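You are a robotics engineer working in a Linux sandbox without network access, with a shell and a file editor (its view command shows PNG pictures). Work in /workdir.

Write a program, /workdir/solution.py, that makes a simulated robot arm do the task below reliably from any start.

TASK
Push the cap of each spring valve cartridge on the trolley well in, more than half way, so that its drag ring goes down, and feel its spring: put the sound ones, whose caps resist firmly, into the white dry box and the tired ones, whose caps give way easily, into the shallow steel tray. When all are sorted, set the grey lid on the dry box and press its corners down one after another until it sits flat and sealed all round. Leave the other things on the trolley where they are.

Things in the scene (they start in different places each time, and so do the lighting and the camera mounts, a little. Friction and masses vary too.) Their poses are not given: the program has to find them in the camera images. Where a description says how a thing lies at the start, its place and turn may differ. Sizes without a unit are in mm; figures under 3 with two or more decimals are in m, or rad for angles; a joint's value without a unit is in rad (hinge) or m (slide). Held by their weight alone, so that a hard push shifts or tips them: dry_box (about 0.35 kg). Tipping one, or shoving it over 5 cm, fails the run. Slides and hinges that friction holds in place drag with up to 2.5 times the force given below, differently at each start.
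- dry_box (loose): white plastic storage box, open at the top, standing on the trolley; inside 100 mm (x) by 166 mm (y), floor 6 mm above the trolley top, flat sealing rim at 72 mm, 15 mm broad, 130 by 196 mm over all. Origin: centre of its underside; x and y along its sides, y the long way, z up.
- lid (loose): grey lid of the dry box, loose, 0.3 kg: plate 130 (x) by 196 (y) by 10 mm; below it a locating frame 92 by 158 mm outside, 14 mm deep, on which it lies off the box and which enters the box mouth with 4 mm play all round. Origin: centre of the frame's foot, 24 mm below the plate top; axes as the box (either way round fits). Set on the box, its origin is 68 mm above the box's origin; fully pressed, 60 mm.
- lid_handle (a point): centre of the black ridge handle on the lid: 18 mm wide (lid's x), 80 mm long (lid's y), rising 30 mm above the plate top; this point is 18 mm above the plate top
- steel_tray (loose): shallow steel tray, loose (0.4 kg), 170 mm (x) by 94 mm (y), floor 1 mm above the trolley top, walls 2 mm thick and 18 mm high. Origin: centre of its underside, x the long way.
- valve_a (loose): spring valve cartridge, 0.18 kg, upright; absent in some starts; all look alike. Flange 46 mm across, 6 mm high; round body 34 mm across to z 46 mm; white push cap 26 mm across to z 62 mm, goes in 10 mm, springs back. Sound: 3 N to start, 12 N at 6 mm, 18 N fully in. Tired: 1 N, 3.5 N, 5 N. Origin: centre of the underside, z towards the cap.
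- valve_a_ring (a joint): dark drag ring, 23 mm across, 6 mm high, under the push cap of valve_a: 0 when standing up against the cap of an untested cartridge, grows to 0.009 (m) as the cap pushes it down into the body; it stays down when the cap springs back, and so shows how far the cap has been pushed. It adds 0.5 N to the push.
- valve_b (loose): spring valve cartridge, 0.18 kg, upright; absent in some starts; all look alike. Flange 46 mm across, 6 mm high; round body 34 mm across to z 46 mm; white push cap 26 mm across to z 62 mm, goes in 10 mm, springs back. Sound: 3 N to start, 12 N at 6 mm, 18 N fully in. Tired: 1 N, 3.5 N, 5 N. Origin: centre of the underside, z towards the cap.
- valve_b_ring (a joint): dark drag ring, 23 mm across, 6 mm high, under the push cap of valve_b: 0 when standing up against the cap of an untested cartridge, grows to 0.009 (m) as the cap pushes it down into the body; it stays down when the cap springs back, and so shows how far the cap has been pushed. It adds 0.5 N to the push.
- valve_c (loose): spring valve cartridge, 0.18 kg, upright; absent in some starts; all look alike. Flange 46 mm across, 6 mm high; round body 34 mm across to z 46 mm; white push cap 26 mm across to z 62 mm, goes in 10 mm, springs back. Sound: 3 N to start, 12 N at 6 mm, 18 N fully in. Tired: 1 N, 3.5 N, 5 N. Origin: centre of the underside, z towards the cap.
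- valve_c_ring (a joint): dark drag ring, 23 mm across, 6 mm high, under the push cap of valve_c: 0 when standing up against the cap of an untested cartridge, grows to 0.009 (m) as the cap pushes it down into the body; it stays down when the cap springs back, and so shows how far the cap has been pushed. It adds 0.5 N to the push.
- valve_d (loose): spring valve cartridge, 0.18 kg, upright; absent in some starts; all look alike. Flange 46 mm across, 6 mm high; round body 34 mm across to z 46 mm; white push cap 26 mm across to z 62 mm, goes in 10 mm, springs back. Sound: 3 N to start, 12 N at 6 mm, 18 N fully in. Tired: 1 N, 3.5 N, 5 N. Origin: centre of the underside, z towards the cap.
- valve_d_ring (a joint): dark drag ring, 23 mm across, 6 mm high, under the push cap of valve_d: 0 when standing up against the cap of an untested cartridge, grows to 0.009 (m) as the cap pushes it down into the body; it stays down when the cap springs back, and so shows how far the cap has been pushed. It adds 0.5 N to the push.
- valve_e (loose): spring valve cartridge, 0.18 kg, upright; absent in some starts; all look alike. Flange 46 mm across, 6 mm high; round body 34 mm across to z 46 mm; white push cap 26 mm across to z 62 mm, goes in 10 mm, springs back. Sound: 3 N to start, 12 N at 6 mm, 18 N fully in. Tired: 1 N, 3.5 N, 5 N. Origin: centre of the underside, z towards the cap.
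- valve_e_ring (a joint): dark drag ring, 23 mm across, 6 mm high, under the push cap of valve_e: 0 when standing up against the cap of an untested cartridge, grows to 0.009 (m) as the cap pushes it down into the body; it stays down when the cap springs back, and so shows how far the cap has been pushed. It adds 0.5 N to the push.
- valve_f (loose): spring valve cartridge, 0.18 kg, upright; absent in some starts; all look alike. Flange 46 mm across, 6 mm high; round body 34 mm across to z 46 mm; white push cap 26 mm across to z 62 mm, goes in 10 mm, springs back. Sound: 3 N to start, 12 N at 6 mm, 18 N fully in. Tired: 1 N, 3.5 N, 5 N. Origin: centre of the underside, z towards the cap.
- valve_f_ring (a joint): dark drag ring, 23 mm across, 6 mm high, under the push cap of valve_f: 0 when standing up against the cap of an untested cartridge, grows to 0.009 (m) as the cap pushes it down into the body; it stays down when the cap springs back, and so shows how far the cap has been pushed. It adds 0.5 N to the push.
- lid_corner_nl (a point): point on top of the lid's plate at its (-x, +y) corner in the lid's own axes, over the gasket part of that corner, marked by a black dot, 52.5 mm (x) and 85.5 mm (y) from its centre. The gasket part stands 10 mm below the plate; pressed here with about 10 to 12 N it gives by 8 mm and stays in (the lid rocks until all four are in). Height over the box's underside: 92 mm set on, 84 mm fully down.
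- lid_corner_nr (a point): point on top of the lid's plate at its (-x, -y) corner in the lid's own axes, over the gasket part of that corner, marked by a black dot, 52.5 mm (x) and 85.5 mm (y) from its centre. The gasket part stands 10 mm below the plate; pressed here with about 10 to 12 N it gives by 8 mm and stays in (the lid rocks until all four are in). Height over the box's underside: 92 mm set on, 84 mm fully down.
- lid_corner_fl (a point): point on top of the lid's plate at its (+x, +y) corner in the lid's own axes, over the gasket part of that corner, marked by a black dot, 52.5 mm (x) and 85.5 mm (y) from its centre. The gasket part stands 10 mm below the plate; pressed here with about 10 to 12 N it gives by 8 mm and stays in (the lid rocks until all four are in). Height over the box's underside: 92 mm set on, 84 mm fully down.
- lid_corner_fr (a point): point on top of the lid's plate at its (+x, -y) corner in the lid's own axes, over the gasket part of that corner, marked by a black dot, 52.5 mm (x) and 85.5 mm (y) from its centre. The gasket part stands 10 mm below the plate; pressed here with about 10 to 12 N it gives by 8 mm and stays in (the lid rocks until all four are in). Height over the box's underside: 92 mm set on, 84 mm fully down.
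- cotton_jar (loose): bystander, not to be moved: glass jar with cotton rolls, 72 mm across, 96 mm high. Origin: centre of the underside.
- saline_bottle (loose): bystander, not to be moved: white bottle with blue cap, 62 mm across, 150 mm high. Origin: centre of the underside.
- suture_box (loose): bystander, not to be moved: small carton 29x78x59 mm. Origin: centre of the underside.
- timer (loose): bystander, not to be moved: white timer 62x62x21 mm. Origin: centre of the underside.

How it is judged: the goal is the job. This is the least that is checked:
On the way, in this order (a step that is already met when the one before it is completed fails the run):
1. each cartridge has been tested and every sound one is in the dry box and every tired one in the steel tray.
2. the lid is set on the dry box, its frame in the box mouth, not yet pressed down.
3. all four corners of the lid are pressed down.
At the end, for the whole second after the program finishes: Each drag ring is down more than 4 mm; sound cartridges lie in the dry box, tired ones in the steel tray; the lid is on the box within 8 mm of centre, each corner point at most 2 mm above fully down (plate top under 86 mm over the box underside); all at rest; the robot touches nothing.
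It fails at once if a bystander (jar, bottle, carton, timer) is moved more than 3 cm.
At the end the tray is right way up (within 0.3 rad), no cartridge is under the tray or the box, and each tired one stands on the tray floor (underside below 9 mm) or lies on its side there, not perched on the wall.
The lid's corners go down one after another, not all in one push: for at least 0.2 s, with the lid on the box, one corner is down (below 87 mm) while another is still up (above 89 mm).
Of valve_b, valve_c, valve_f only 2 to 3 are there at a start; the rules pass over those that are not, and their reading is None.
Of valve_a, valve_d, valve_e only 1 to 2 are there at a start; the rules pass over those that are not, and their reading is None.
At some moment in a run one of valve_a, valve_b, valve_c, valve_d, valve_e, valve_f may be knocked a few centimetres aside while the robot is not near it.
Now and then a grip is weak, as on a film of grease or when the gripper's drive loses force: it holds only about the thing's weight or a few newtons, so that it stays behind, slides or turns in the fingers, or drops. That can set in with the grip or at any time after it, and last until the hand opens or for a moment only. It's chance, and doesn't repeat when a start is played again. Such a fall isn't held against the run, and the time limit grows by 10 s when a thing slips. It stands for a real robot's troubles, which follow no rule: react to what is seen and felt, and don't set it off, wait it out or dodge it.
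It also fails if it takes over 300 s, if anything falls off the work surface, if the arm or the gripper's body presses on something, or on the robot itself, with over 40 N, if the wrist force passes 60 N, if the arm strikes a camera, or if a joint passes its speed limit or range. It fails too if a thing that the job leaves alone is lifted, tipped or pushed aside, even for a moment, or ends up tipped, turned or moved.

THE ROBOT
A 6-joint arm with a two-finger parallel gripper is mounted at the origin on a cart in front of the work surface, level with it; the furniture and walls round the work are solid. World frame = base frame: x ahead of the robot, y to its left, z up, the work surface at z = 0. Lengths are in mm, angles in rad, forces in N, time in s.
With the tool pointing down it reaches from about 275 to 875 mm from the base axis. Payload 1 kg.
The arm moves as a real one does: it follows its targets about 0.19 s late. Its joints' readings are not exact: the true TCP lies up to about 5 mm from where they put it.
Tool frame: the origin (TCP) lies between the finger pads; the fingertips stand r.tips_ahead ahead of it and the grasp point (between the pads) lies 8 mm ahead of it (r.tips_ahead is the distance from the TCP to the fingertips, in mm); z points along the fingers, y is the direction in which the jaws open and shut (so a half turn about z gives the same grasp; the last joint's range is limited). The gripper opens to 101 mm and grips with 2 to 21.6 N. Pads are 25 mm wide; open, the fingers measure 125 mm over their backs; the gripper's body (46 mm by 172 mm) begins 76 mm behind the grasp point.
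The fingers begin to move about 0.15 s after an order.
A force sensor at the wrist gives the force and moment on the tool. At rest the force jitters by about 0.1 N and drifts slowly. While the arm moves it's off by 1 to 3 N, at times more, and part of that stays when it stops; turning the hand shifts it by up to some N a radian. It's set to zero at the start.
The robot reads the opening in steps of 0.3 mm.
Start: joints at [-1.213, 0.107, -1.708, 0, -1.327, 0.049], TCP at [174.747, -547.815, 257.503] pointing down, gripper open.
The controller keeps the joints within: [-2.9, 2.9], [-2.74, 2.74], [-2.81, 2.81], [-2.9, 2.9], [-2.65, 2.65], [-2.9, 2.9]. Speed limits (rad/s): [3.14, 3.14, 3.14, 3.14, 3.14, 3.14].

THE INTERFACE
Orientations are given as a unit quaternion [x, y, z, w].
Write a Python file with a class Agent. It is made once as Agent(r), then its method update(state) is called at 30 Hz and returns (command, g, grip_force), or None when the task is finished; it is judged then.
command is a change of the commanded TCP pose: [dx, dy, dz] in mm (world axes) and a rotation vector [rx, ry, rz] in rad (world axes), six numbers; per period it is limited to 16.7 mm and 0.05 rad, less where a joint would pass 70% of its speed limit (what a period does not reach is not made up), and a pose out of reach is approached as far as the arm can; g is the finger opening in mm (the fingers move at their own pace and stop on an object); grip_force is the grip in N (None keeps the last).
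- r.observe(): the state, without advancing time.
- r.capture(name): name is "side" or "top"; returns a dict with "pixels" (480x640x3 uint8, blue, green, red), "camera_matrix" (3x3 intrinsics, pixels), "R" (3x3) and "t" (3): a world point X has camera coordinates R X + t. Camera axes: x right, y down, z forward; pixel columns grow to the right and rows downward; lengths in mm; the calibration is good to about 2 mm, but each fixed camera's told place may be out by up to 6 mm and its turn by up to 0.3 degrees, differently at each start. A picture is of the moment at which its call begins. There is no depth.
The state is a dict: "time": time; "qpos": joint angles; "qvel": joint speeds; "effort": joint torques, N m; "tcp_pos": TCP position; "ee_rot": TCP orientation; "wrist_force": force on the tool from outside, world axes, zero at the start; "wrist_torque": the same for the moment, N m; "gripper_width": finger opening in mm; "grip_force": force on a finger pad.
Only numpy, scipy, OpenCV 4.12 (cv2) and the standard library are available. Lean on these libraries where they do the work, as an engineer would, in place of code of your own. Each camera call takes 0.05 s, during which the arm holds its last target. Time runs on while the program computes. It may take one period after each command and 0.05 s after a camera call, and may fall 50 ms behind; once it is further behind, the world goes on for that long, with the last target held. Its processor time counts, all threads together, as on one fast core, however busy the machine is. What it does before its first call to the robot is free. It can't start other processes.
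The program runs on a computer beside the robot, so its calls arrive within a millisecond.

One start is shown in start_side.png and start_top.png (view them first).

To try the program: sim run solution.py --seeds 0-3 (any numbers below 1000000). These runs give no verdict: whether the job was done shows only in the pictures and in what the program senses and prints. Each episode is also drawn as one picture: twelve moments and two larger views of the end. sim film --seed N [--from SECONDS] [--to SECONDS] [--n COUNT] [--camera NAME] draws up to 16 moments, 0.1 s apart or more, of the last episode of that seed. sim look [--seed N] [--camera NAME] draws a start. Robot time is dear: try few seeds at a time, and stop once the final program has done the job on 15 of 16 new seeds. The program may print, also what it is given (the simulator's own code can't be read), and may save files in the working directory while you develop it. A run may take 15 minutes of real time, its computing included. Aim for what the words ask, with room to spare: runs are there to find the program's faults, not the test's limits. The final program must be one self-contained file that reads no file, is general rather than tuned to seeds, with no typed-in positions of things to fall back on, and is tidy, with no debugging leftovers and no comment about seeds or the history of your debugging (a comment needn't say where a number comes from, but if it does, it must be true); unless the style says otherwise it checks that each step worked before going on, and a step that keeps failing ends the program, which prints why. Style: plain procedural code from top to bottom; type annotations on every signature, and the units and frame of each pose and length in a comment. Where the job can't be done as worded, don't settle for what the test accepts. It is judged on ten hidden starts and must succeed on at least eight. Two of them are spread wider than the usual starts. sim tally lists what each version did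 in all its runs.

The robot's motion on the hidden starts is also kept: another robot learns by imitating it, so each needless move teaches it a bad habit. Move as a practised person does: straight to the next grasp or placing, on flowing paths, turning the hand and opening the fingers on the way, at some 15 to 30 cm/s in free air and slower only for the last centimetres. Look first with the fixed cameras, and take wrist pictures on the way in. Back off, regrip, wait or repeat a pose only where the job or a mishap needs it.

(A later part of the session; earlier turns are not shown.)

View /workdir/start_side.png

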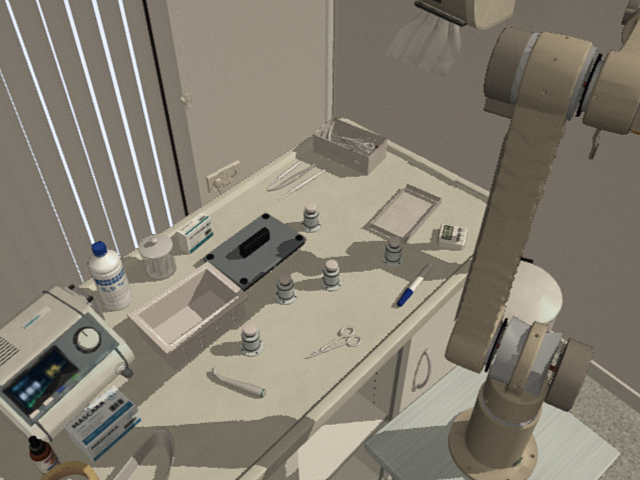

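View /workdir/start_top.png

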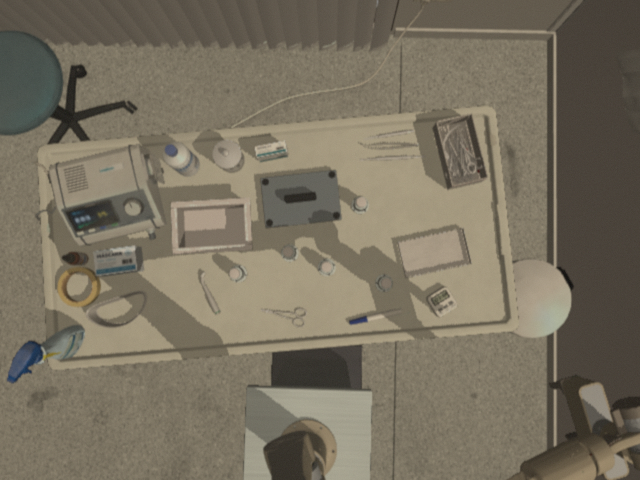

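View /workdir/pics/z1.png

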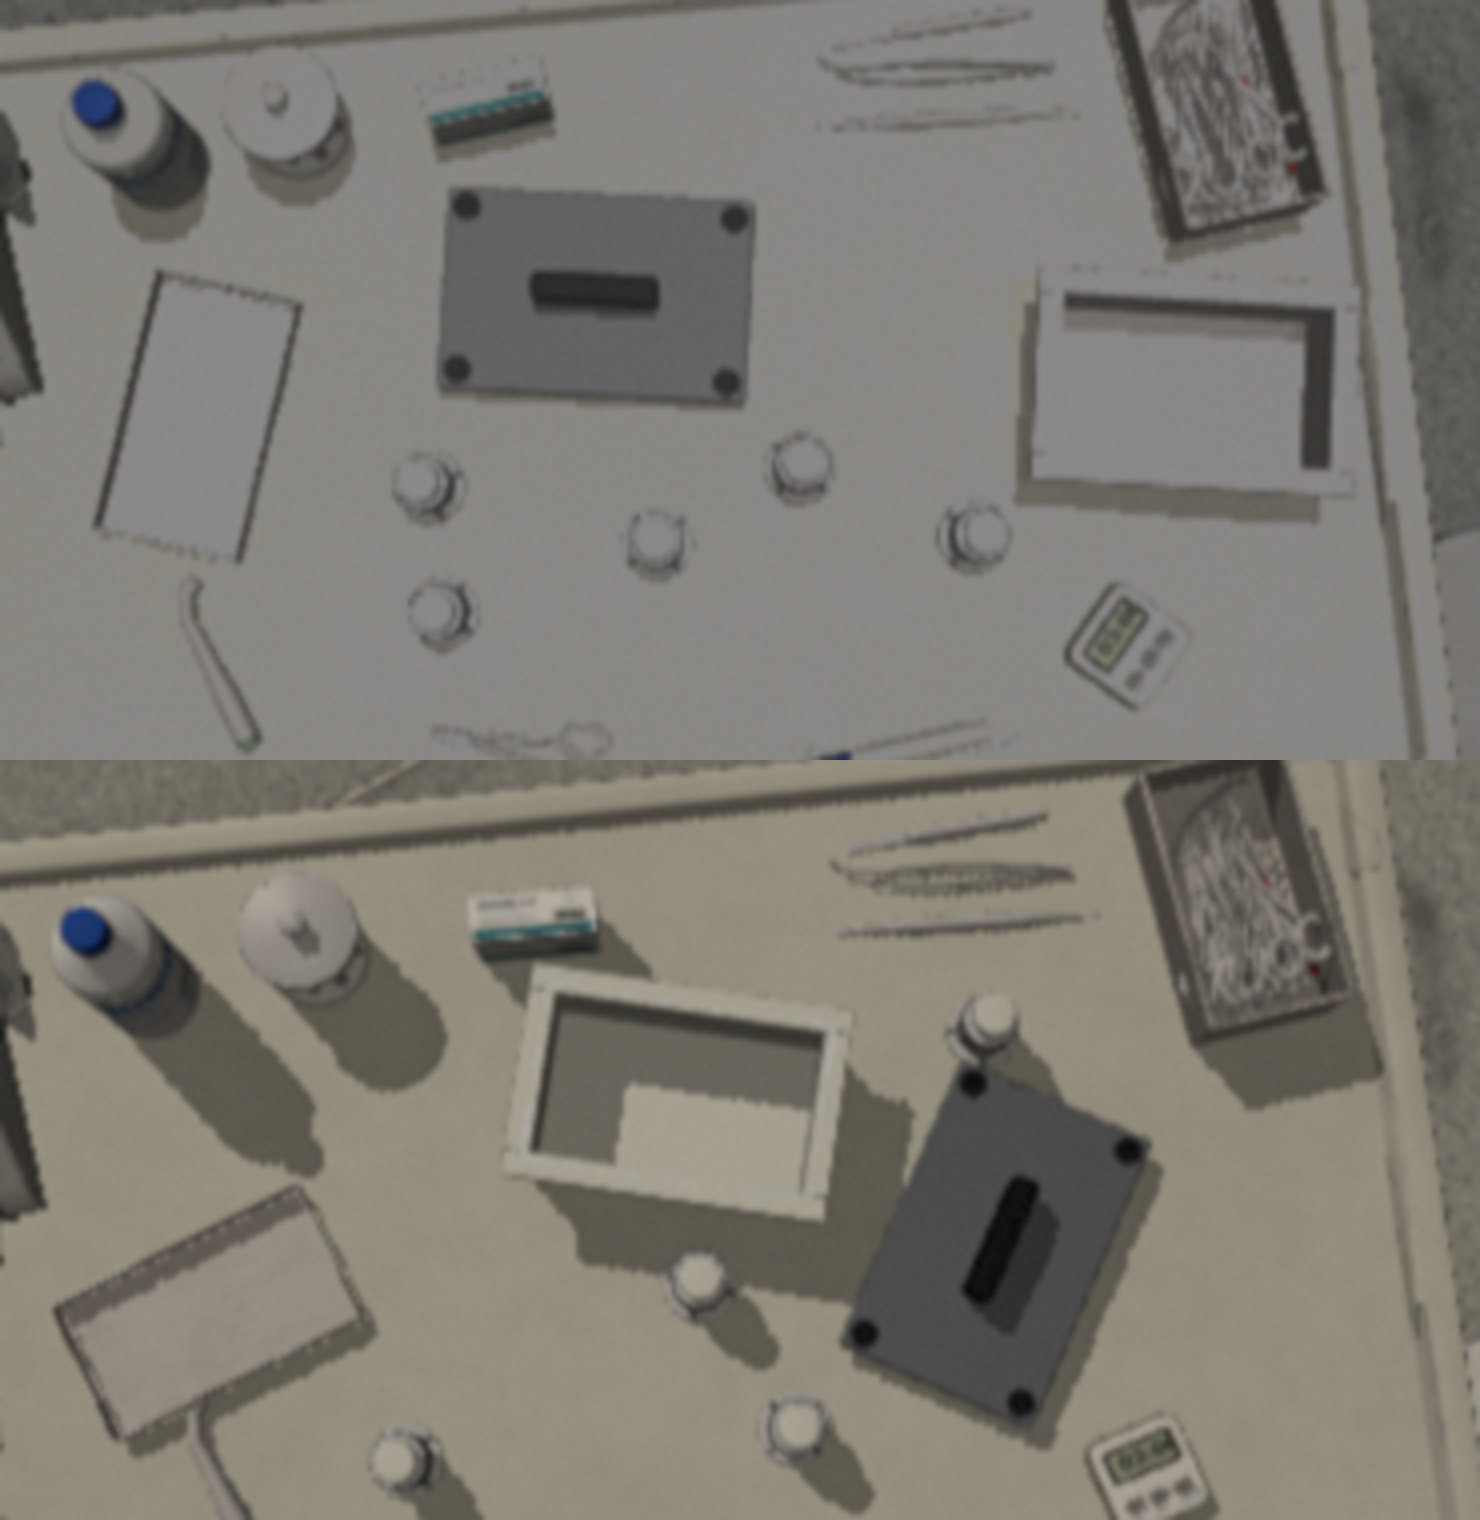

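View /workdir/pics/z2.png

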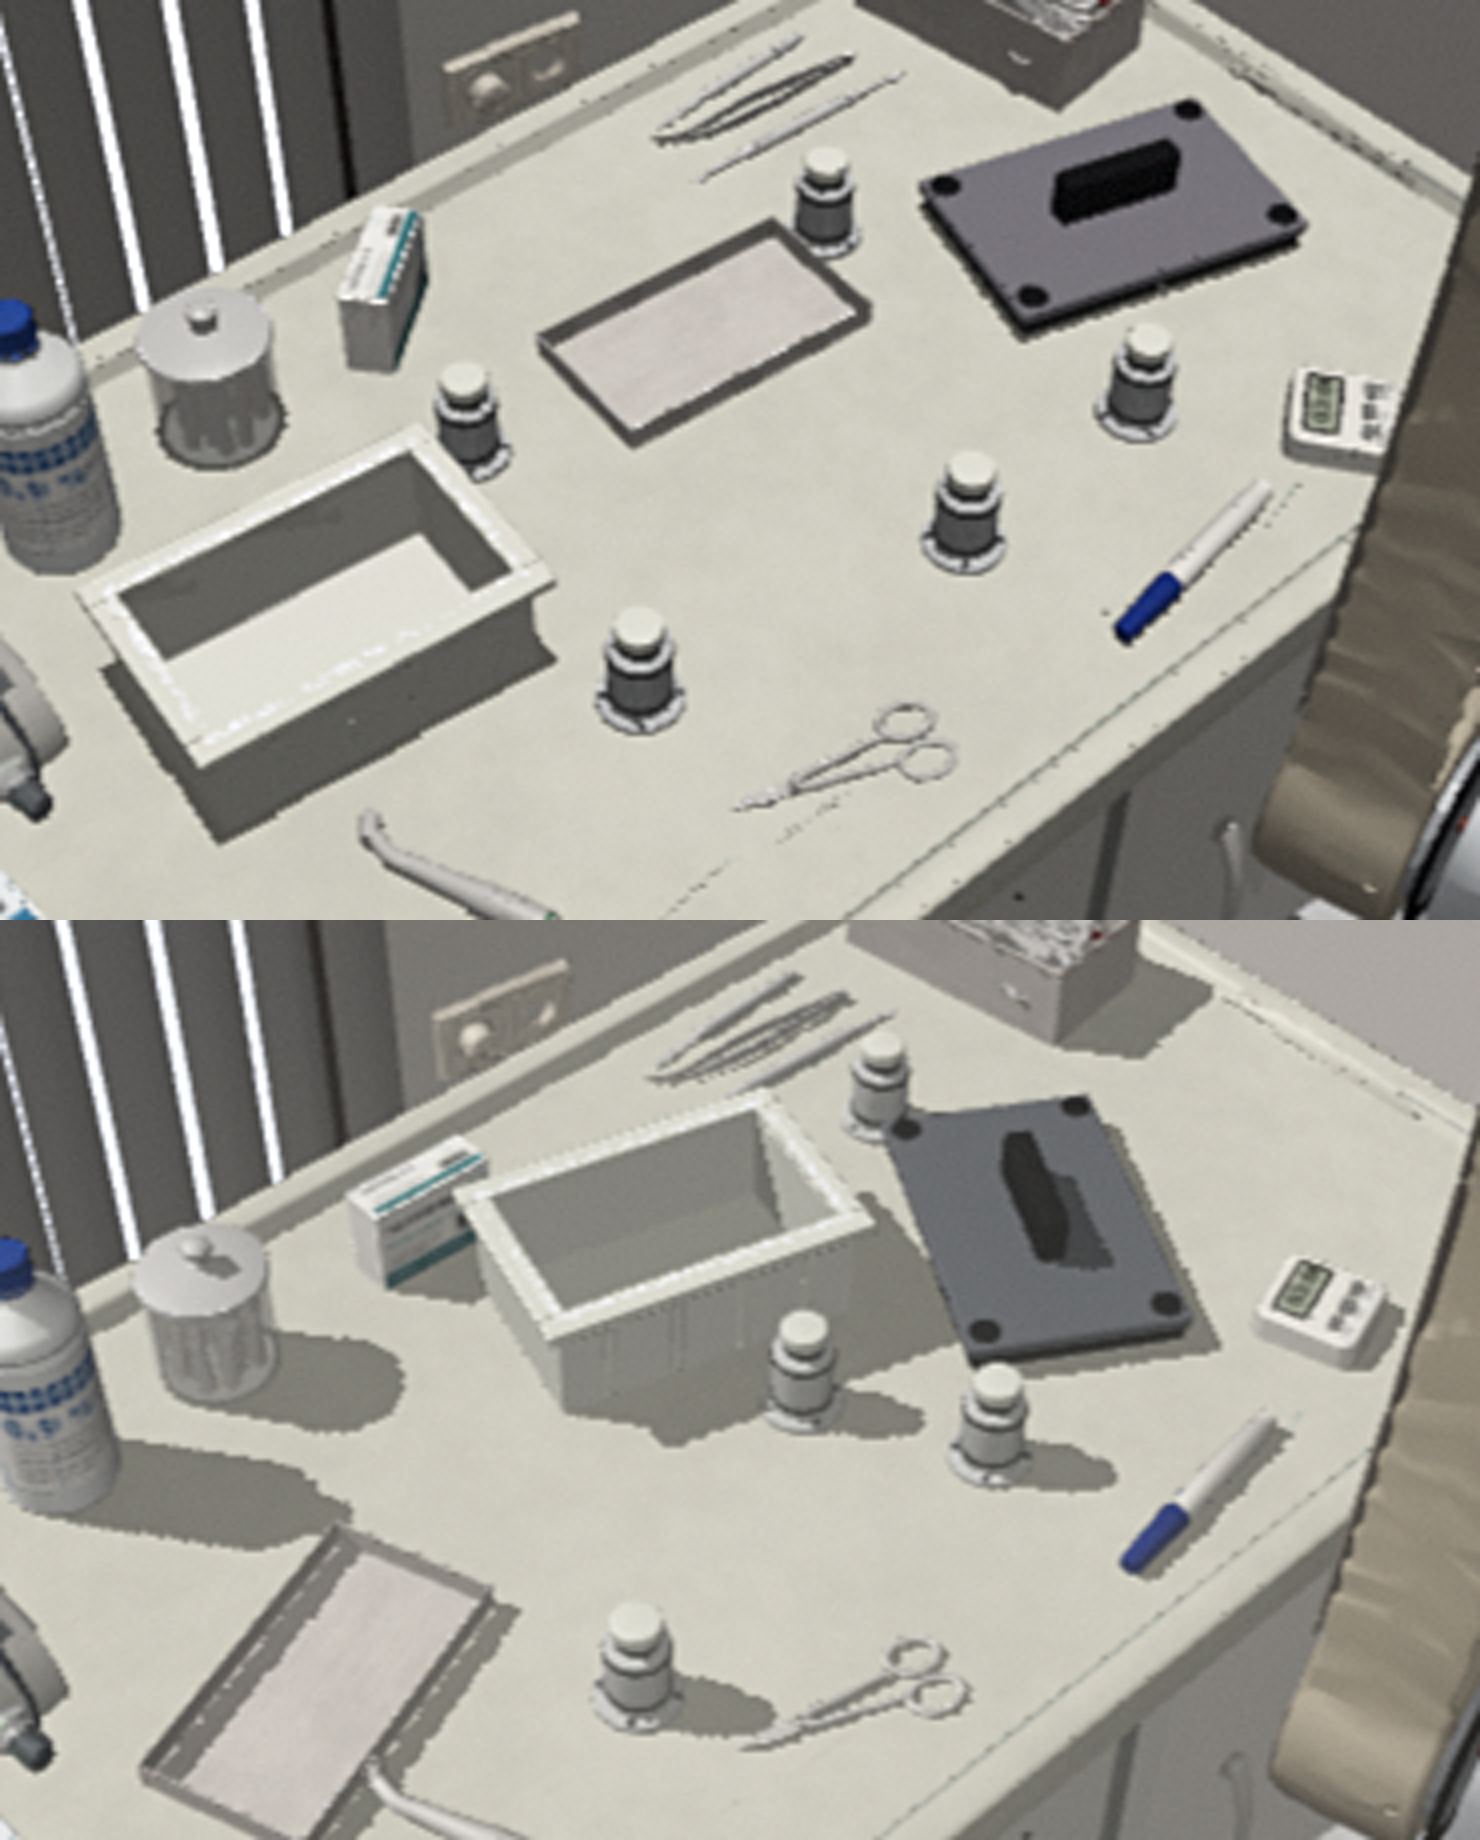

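```bash
cd /workdir; cat > ex1.py <<'E'
import numpy as np, pickle
from scipy.spatial.transform import Rotation as Ro
class Agent:
    def __init__(s, r):
        s.r=r; s.log=[]; s.pics=[]; s.gen=s.run(); s.p=np.array([174.747,-547.815,257.503]); s.yaw=-1.262
    def mv(s,p,yaw,g,v=250):
        p0=s.p.copy(); y0=s.yaw; p=np.array(p,float)
        n=int(max(np.linalg.norm(p-p0)/v*1.5,abs(yaw-y0)/1.2*1.5,0.4)*30)
        for i in range(1,n+1):
            u=i/n; u=u*u*(3-2*u); q=p0+(p-p0)*u; y=y0+(yaw-y0)*u
            c=np.r_[q-s.p,0,0,y-s.yaw]; s.p=q; s.yaw=y
            yield c,g,20
        for i in range(30): yield np.zeros(6),g,20
        s.pics.append((s.st,{n:s.r.capture(n) for n in ('side','top')}))
    def run(s):
        yield from s.mv((420,-200,200),0,0)
        yield from s.mv((420,0,110),0,0)
        yield from s.mv((420,0,110),1.57,60)
        yield from s.mv((600,-100,130),0.78,0)
        yield from s.mv((450,200,130),-0.78,60)
        yield from s.mv((450,200,130),-1.57,0)
    def update(s, st):
        s.st=st; s.log.append((st,s.p.copy(),s.yaw))
        c=next(s.gen,None)
        if c is None: pickle.dump((s.log,s.pics),open('/workdir/data/ex1.pkl','wb'))
        return c
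E
sim run ex1.py --seeds 1; python3 -c "
import pickle,numpy as np,cv2
from scipy.spatial.transform import Rotation as Ro
np.set_printoptions(precision=2,suppress=True,linewidth=200)
log,pics=pickle.load(open('data/ex1.pkl','rb'))
for st,p,y in log[::5]:
  R=Ro.from_quat(st['ee_rot']).as_matrix()
  print('%.2f'%st['time'],p,st['tcp_pos']-p,'%.3f'%(np.arctan2(R[1,0],R[0,0])-y),R[:2,2]*100,st['wrist_force'],'%.1f'%st['gripper_width'])
out=[]
for st,c in pics:
  row=[]
  for n in ('side','top'):
    k=c[n];u=k['camera_matrix']@(k['R']@(st['tcp_pos']+[0,0,40])+k['t']);u=u[:2]/u[2]
    im=cv2.resize(cv2.getRectSubPix(k['pixels'],(160,160),tuple(u)),None,fx=4,fy=4,interpolation=cv2.INTER_CUBIC)
    v=k['camera_matrix']@(k['R']@(st['tcp_pos']-[0,0,19])+k['t']);v=(v[:2]/v[2]-u)*4+320
    cv2.circle(im,tuple(v.astype(int)),3,(0,0,255),-1)
    row.append(im)
  out.append(np.vstack(row))
cv2.imwrite('pics/g.png',np.vstack([np.hstack(out[:3]),np.hstack(out[3:])]))
"
```

View /workdir/pics/g.png

```text
seed 1: ran (17.9 s)
  peaks (forces smoothed over 0.04 s; joint_speed as a share of its limit): {'wrist_N': 0.78, 'joint_speed': 0.51}
seed 1 drawn, picture: /workdir/pics/film_13_1.png
1 run
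0.00 [ 174.75 -547.82  257.5 ] [-1.43  5.73 -7.48] -0.001 [-0.24  1.35] [0. 0. 0.] 100.8
0.17 [ 177.72 -543.61  256.81] [-4.43  1.63 -6.88] -0.015 [-0.26  1.37] [-0.11  0.54  0.16] 100.1
0.33 [ 186.08 -531.74  254.85] [-9.14 -8.97 -1.74] -0.042 [-0.14  0.63] [-0.16 -0.27  0.37] 80.5
0.50 [ 199.04 -513.36  251.81] [-13.28 -17.73   2.28] -0.067 [-0.    0.16] [0.08 1.02 0.51] 56.9
0.67 [ 215.79 -489.61  247.88] [-17.06 -24.12   4.03] -0.088 [0.02 0.03] [ 0.03  0.74 -0.87] 33.0
0.83 [ 235.52 -461.63  243.25] [-20.16 -29.04   5.2 ] -0.106 [ 0.04 -0.03] [0.13 0.87 0.1 ] 9.1
1.00 [ 257.42 -430.56  238.12] [-22.52 -32.64   6.08] -0.119 [ 0.07 -0.07] [1.18 1.02 0.96] 0.5
1.17 [ 280.7  -397.56  232.66] [-24.1  -34.99   6.75] -0.127 [ 0.1  -0.11] [ 0.42  1.49 -1.27] 0.5
1.33 [ 304.54 -363.75  227.07] [-24.83 -36.11   7.16] -0.131 [ 0.15 -0.14] [2.71 2.6  0.68] 0.5
1.50 [ 328.13 -330.28  221.54] [-24.75 -35.98   7.3 ] -0.131 [ 0.19 -0.16] [ 2.02  3.3  -0.3 ] 0.5
1.67 [ 350.68 -298.31  216.25] [-23.82 -34.61   7.19] -0.126 [ 0.24 -0.16] [ 0.96  5.24 -0.22] 0.5
1.83 [ 371.38 -268.95  211.4 ] [-22.07 -31.96   6.79] -0.116 [ 0.26 -0.15] [2.39 5.22 1.5 ] 0.5
2.00 [ 389.42 -243.38  207.17] [-19.46 -28.05   6.17] -0.102 [ 0.29 -0.14] [ 2.43  5.63 -0.56] 0.5
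2.17 [ 403.99 -222.71  203.75] [-15.85 -22.95   5.98] -0.083 [ 0.42 -0.18] [ 2.93  6.58 -0.8 ] 0.5
2.33 [ 414.29 -208.1   201.34] [-11.71 -16.37   4.66] -0.060 [ 0.38 -0.13] [2.36 6.35 0.3 ] 0.5
2.50 [ 419.51 -200.69  200.11] [-7.33 -8.62  1.57] -0.034 [0.03 0.04] [ 2.42  7.25 -0.27] 0.5
2.67 [ 420. -200.  200.] [-1.84 -2.01  0.36] -0.008 [0.01 0.01] [2.15 6.98 0.34] 0.5
2.83 [ 420. -200.  200.] [-0.48 -0.48 -0.01] -0.002 [-0.02 -0.  ] [ 1.97  7.02 -0.22] 0.5
3.00 [ 420. -200.  200.] [-0.2  -0.31 -0.  ] -0.001 [-0.02 -0.02] [ 1.58  6.88 -0.08] 0.5
3.17 [ 420. -200.  200.] [-0.11 -0.2  -0.  ] -0.000 [-0.01 -0.02] [ 1.71  6.86 -0.11] 0.5
3.33 [ 420. -200.  200.] [-0.06 -0.12  0.  ] -0.000 [-0.01 -0.02] [ 1.8   6.9  -0.21] 0.5
3.50 [ 420. -200.  200.] [-0.02 -0.07  0.01] 0.000 [-0.01 -0.02] [ 1.81  7.04 -0.17] 0.5
3.77 [ 420.   -196.63  198.48] [-0.01 -3.42  1.52] 0.000 [-0.01 -0.02] [ 1.72  6.99 -0.31] 0.5
3.93 [ 420.   -178.21  190.19] [  1.21 -18.01   8.75] -0.001 [ 0.21 -0.16] [ 1.43  6.41 -0.49] 0.5
4.10 [ 420.   -148.15  176.67] [  0.59 -30.15  13.76] -0.001 [ 0.06 -0.04] [ 1.63  6.55 -0.19] 0.5
4.27 [ 420.   -111.52  160.18] [  0.68 -37.84  17.4 ] 0.000 [ 0.07 -0.02] [2.8  6.22 0.2 ] 0.5
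4.43 [420.   -73.37 143.01] [  0.86 -40.31  18.73] 0.001 [0.09 0.  ] [2.07 6.36 0.47] 0.5
4.60 [420.   -38.76 127.44] [  0.83 -37.4   17.63] 0.001 [0.12 0.03] [2.87 6.36 0.69] 0.5
4.77 [420.   -12.74 115.74] [  0.87 -29.01  14.36] 0.002 [0.2  0.05] [ 2.31  6.69 -0.01] 0.5
4.93 [420.    -0.39 110.17] [  0.5  -15.1    8.03] 0.002 [0.15 0.08] [ 1.65  7.04 -0.3 ] 0.5
5.10 [420.   0. 110.] [ 0.12 -2.66  1.94] 0.002 [0.06 0.07] [ 2.01  7.5  -0.35] 0.5
5.27 [420.   0. 110.] [ 0.38 -0.49  0.72] -0.000 [0.1  0.02] [2.09 7.18 0.05] 0.5
5.43 [420.   0. 110.] [ 0.21 -0.31  0.29] -0.001 [0.06 0.01] [2.15 6.87 0.14] 0.5
5.60 [420.   0. 110.] [ 0.08 -0.2   0.1 ] -0.001 [0.02 0.  ] [1.92 6.99 0.15] 0.5
5.77 [420.   0. 110.] [ 0.04 -0.09  0.04] -0.000 [0.01 0.  ] [1.8  6.96 0.19] 0.5
5.93 [420.   0. 110.] [ 0.03 -0.03  0.02] -0.000 [ 0.01 -0.  ] [1.96 6.81 0.15] 0.5
6.20 [420.   0. 110.] [ 0.    0.   -0.01] -0.021 [-0. -0.] [1.8  7.08 0.31] 0.5
6.37 [420.   0. 110.] [ 0.01  0.01 -0.  ] -0.075 [0. 0.] [ 1.55  6.97 -0.37] 16.0
6.53 [420.   0. 110.] [ 0.    0.01 -0.01] -0.128 [0. 0.] [ 1.97  7.44 -0.1 ] 39.6
6.70 [420.   0. 110.] [0.01 0.01 0.01] -0.170 [0. 0.] [0.53 6.79 0.38] 58.4
6.87 [420.   0. 110.] [0.   0.01 0.  ] -0.199 [0. 0.] [ 1.5   9.15 -0.16] 59.9
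7.03 [420.   0. 110.] [ 0.01 -0.    0.  ] -0.215 [ 0. -0.] [ 0.33  9.34 -0.13] 59.9
7.20 [420.   0. 110.] [0.   0.01 0.  ] -0.218 [-0. -0.] [-1.4  10.16 -0.44] 59.9
7.37 [420.   0. 110.] [0.01 0.   0.01] -0.208 [ 0. -0.] [-2.49  9.97  0.57] 59.9
7.53 [420.   0. 110.] [-0.    0.01 -0.01] -0.185 [ 0. -0.] [-3.15 10.27 -0.23] 59.9
7.70 [420.   0. 110.] [0.01 0.   0.01] -0.148 [ 0. -0.] [-3.95 10.11  0.28] 59.9
7.87 [420.   0. 110.] [ 0.    0.   -0.01] -0.098 [-0. -0.] [-4.9  10.42 -0.16] 59.9
8.03 [420.   0. 110.] [ 0.01  0.01 -0.01] -0.037 [ 0. -0.] [-5.21 10.47  0.06] 59.9
8.20 [420.   0. 110.] [ 0.01  0.   -0.  ] -0.007 [ 0. -0.] [-5.03 10.57  0.01] 59.9
8.37 [420.   0. 110.] [ 0.01  0.   -0.01] -0.001 [ 0. -0.] [-5.39 10.19  0.31] 59.9
8.53 [420.   0. 110.] [0.01 0.   0.  ] -0.000 [ 0. -0.] [-5.29 10.19  0.24] 59.9
8.70 [420.   0. 110.] [ 0.    0.01 -0.01] 0.000 [-0. -0.] [-5.36 10.29  0.18] 59.9
8.87 [420.   0. 110.] [ 0.01 -0.    0.  ] 0.000 [ 0. -0.] [-5.37 10.25  0.26] 59.9
9.13 [420.39  -0.22 110.04] [-0.38  0.21 -0.05] 0.002 [-0. -0.] [-5.33 10.29  0.08] 59.9
9.30 [432.66  -7.04 111.41] [-12.46   6.72  -2.02] 0.050 [-0.23  0.02] [-5.61 11.03  0.1 ] 56.9
9.47 [458.27 -21.26 114.25] [-25.92  14.42  -3.51] 0.109 [-0.2   0.01] [-5.75 11.11 -0.36] 35.1
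9.63 [491.87 -39.93 117.99] [-34.94  19.77  -4.52] 0.151 [-0.16 -0.  ] [-5.51 10.28 -0.03] 11.4
9.80 [528.13 -60.07 122.01] [-38.82  22.04  -5.39] 0.169 [-0.24 -0.  ] [-3.47  9.84  1.89] 0.5
9.97 [561.73 -78.74 125.75] [-37.01  20.93  -5.97] 0.162 [-0.33 -0.01] [-3.24 10.65 -1.1 ] 0.5
10.13 [587.34 -92.96 128.59] [-29.44  16.46  -6.07] 0.129 [-0.41  0.  ] [-0.76  9.97  0.35] 0.5
10.30 [599.61 -99.78 129.96] [-16.11   8.67  -5.53] 0.071 [-0.47  0.  ] [0.64 9.05 0.08] 0.5
10.47 [ 600. -100.  130.] [-3.91  1.47 -4.52] 0.016 [-0.54  0.02] [-0.35  9.77 -0.08] 0.5
10.63 [ 600. -100.  130.] [-1.03  0.38 -1.84] 0.003 [-0.3  0. ] [-0.68  9.94 -0.34] 0.5
10.80 [ 600. -100.  130.] [-0.77  0.29 -1.31] 0.001 [-0.26  0.01] [-1.07 10.07 -0.27] 0.5
10.97 [ 600. -100.  130.] [-0.14  0.13 -0.25] 0.000 [-0.05 -0.01] [-0.72 10.08 -0.01] 0.5
11.13 [ 600. -100.  130.] [-0.1   0.06 -0.09] 0.000 [-0.02 -0.  ] [-0.74 10.13 -0.1 ] 0.5
11.30 [ 600. -100.  130.] [-0.05  0.01  0.  ] 0.000 [-0.01 -0.  ] [-0.79 10.04 -0.31] 0.5
11.57 [598.09 -96.18 130.  ] [ 1.88 -3.83  0.05] 0.019 [ 0. -0.] [-0.73  9.92 -0.47] 0.5
11.73 [590.89 -81.78 130.  ] [  7.9  -14.79   1.21] 0.068 [ 0.25 -0.06] [-0.3   9.13 -0.08] 16.0
11.90 [579.31 -58.62 130.  ] [ 12.42 -24.24   0.94] 0.118 [ 0.17 -0.04] [-0.5   9.84  1.07] 39.6
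12.07 [564.4 -28.8 130. ] [ 16.59 -31.64   1.42] 0.158 [ 0.24 -0.04] [ 0.74  9.6  -0.7 ] 58.4
12.23 [547.2   5.6 130. ] [ 19.52 -36.76   1.8 ] 0.187 [ 0.3  -0.01] [0.56 9.67 0.37] 59.9
12.40 [528.75  42.5  130.  ] [ 21.32 -39.62   2.18] 0.204 [0.36 0.02] [1.92 7.22 1.07] 59.9
12.57 [510.09  79.82 130.  ] [ 21.9  -40.27   2.47] 0.209 [0.41 0.06] [2.24 7.27 0.76] 59.9
12.73 [492.26 115.48 130.  ] [ 21.27 -38.66   2.69] 0.202 [0.45 0.11] [1.89 5.12 1.2 ] 59.9
12.90 [476.31 147.38 130.  ] [ 19.42 -34.89   2.82] 0.184 [0.48 0.16] [4.29 5.45 0.15] 59.9
13.07 [463.28 173.45 130.  ] [ 16.38 -28.89   2.9 ] 0.154 [0.49 0.21] [2.14 4.31 0.11] 59.9
13.23 [454.2 191.6 130. ] [ 12.14 -20.65   2.92] 0.112 [0.48 0.26] [3.43 3.63 0.1 ] 59.9
13.40 [450.12 199.75 130.  ] [  6.73 -10.16   2.91] 0.058 [0.47 0.29] [ 1.79  2.67 -0.18] 59.9
13.57 [450. 200. 130.] [ 2.29 -1.5   2.88] 0.013 [0.47 0.29] [1.8  2.54 0.26] 59.9
13.73 [450. 200. 130.] [ 0.98 -0.06  2.06] 0.002 [0.34 0.21] [ 1.82  2.67 -0.12] 59.9
13.90 [450. 200. 130.] [ 0.35 -0.1   0.79] -0.000 [0.12 0.09] [ 1.91  2.69 -0.31] 59.9
14.07 [450. 200. 130.] [ 0.14 -0.07  0.23] -0.000 [0.03 0.04] [ 1.79  2.52 -0.07] 59.9
14.23 [450. 200. 130.] [ 0.04 -0.03  0.03] -0.000 [0.   0.01] [ 1.92  2.65 -0.13] 59.9
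14.40 [450. 200. 130.] [-0.   -0.   -0.01] -0.000 [-0.01  0.  ] [ 1.85  2.69 -0.17] 59.9
14.67 [450. 200. 130.] [-0.02  0.01 -0.02] 0.039 [-0.01 -0.  ] [ 1.92  2.61 -0.13] 59.9
14.83 [450. 200. 130.] [-0.01  0.01 -0.01] 0.130 [-0. -0.] [1.83 2.39 0.  ] 44.4
15.00 [450. 200. 130.] [-0.02  0.01 -0.02] 0.195 [-0.01 -0.  ] [1.8  0.93 0.56] 20.8
15.17 [450. 200. 130.] [-0.02  0.   -0.04] 0.212 [-0.01 -0.  ] [ 0.49  0.53 -0.32] 1.5
15.33 [450. 200. 130.] [-0.01  0.   -0.02] 0.176 [-0. -0.] [-0.07 -0.27 -0.37] 0.5
15.50 [450. 200. 130.] [-0.    0.01 -0.01] 0.087 [-0.  0.] [-0.61 -0.34 -0.18] 0.5
15.67 [450. 200. 130.] [-0.01  0.01 -0.02] 0.018 [-0. -0.] [-1.61 -0.44 -0.36] 0.5
15.83 [450. 200. 130.] [-0.02  0.   -0.03] 0.003 [-0.01 -0.  ] [-1.54 -0.42 -0.15] 0.5
16.00 [450. 200. 130.] [-0.    0.01 -0.01] 0.000 [-0.  0.] [-1.69 -0.52 -0.19] 0.5
16.17 [450. 200. 130.] [-0.01  0.01 -0.03] 0.000 [-0. -0.] [-1.63 -0.42 -0.05] 0.5
16.33 [450. 200. 130.] [ 0.    0.01 -0.02] -0.000 [-0. -0.] [-1.67 -0.41 -0.07] 0.5
16.50 [450. 200. 130.] [-0.    0.02 -0.01] 0.000 [-0.  0.] [-1.71 -0.48 -0.1 ] 0.5
```

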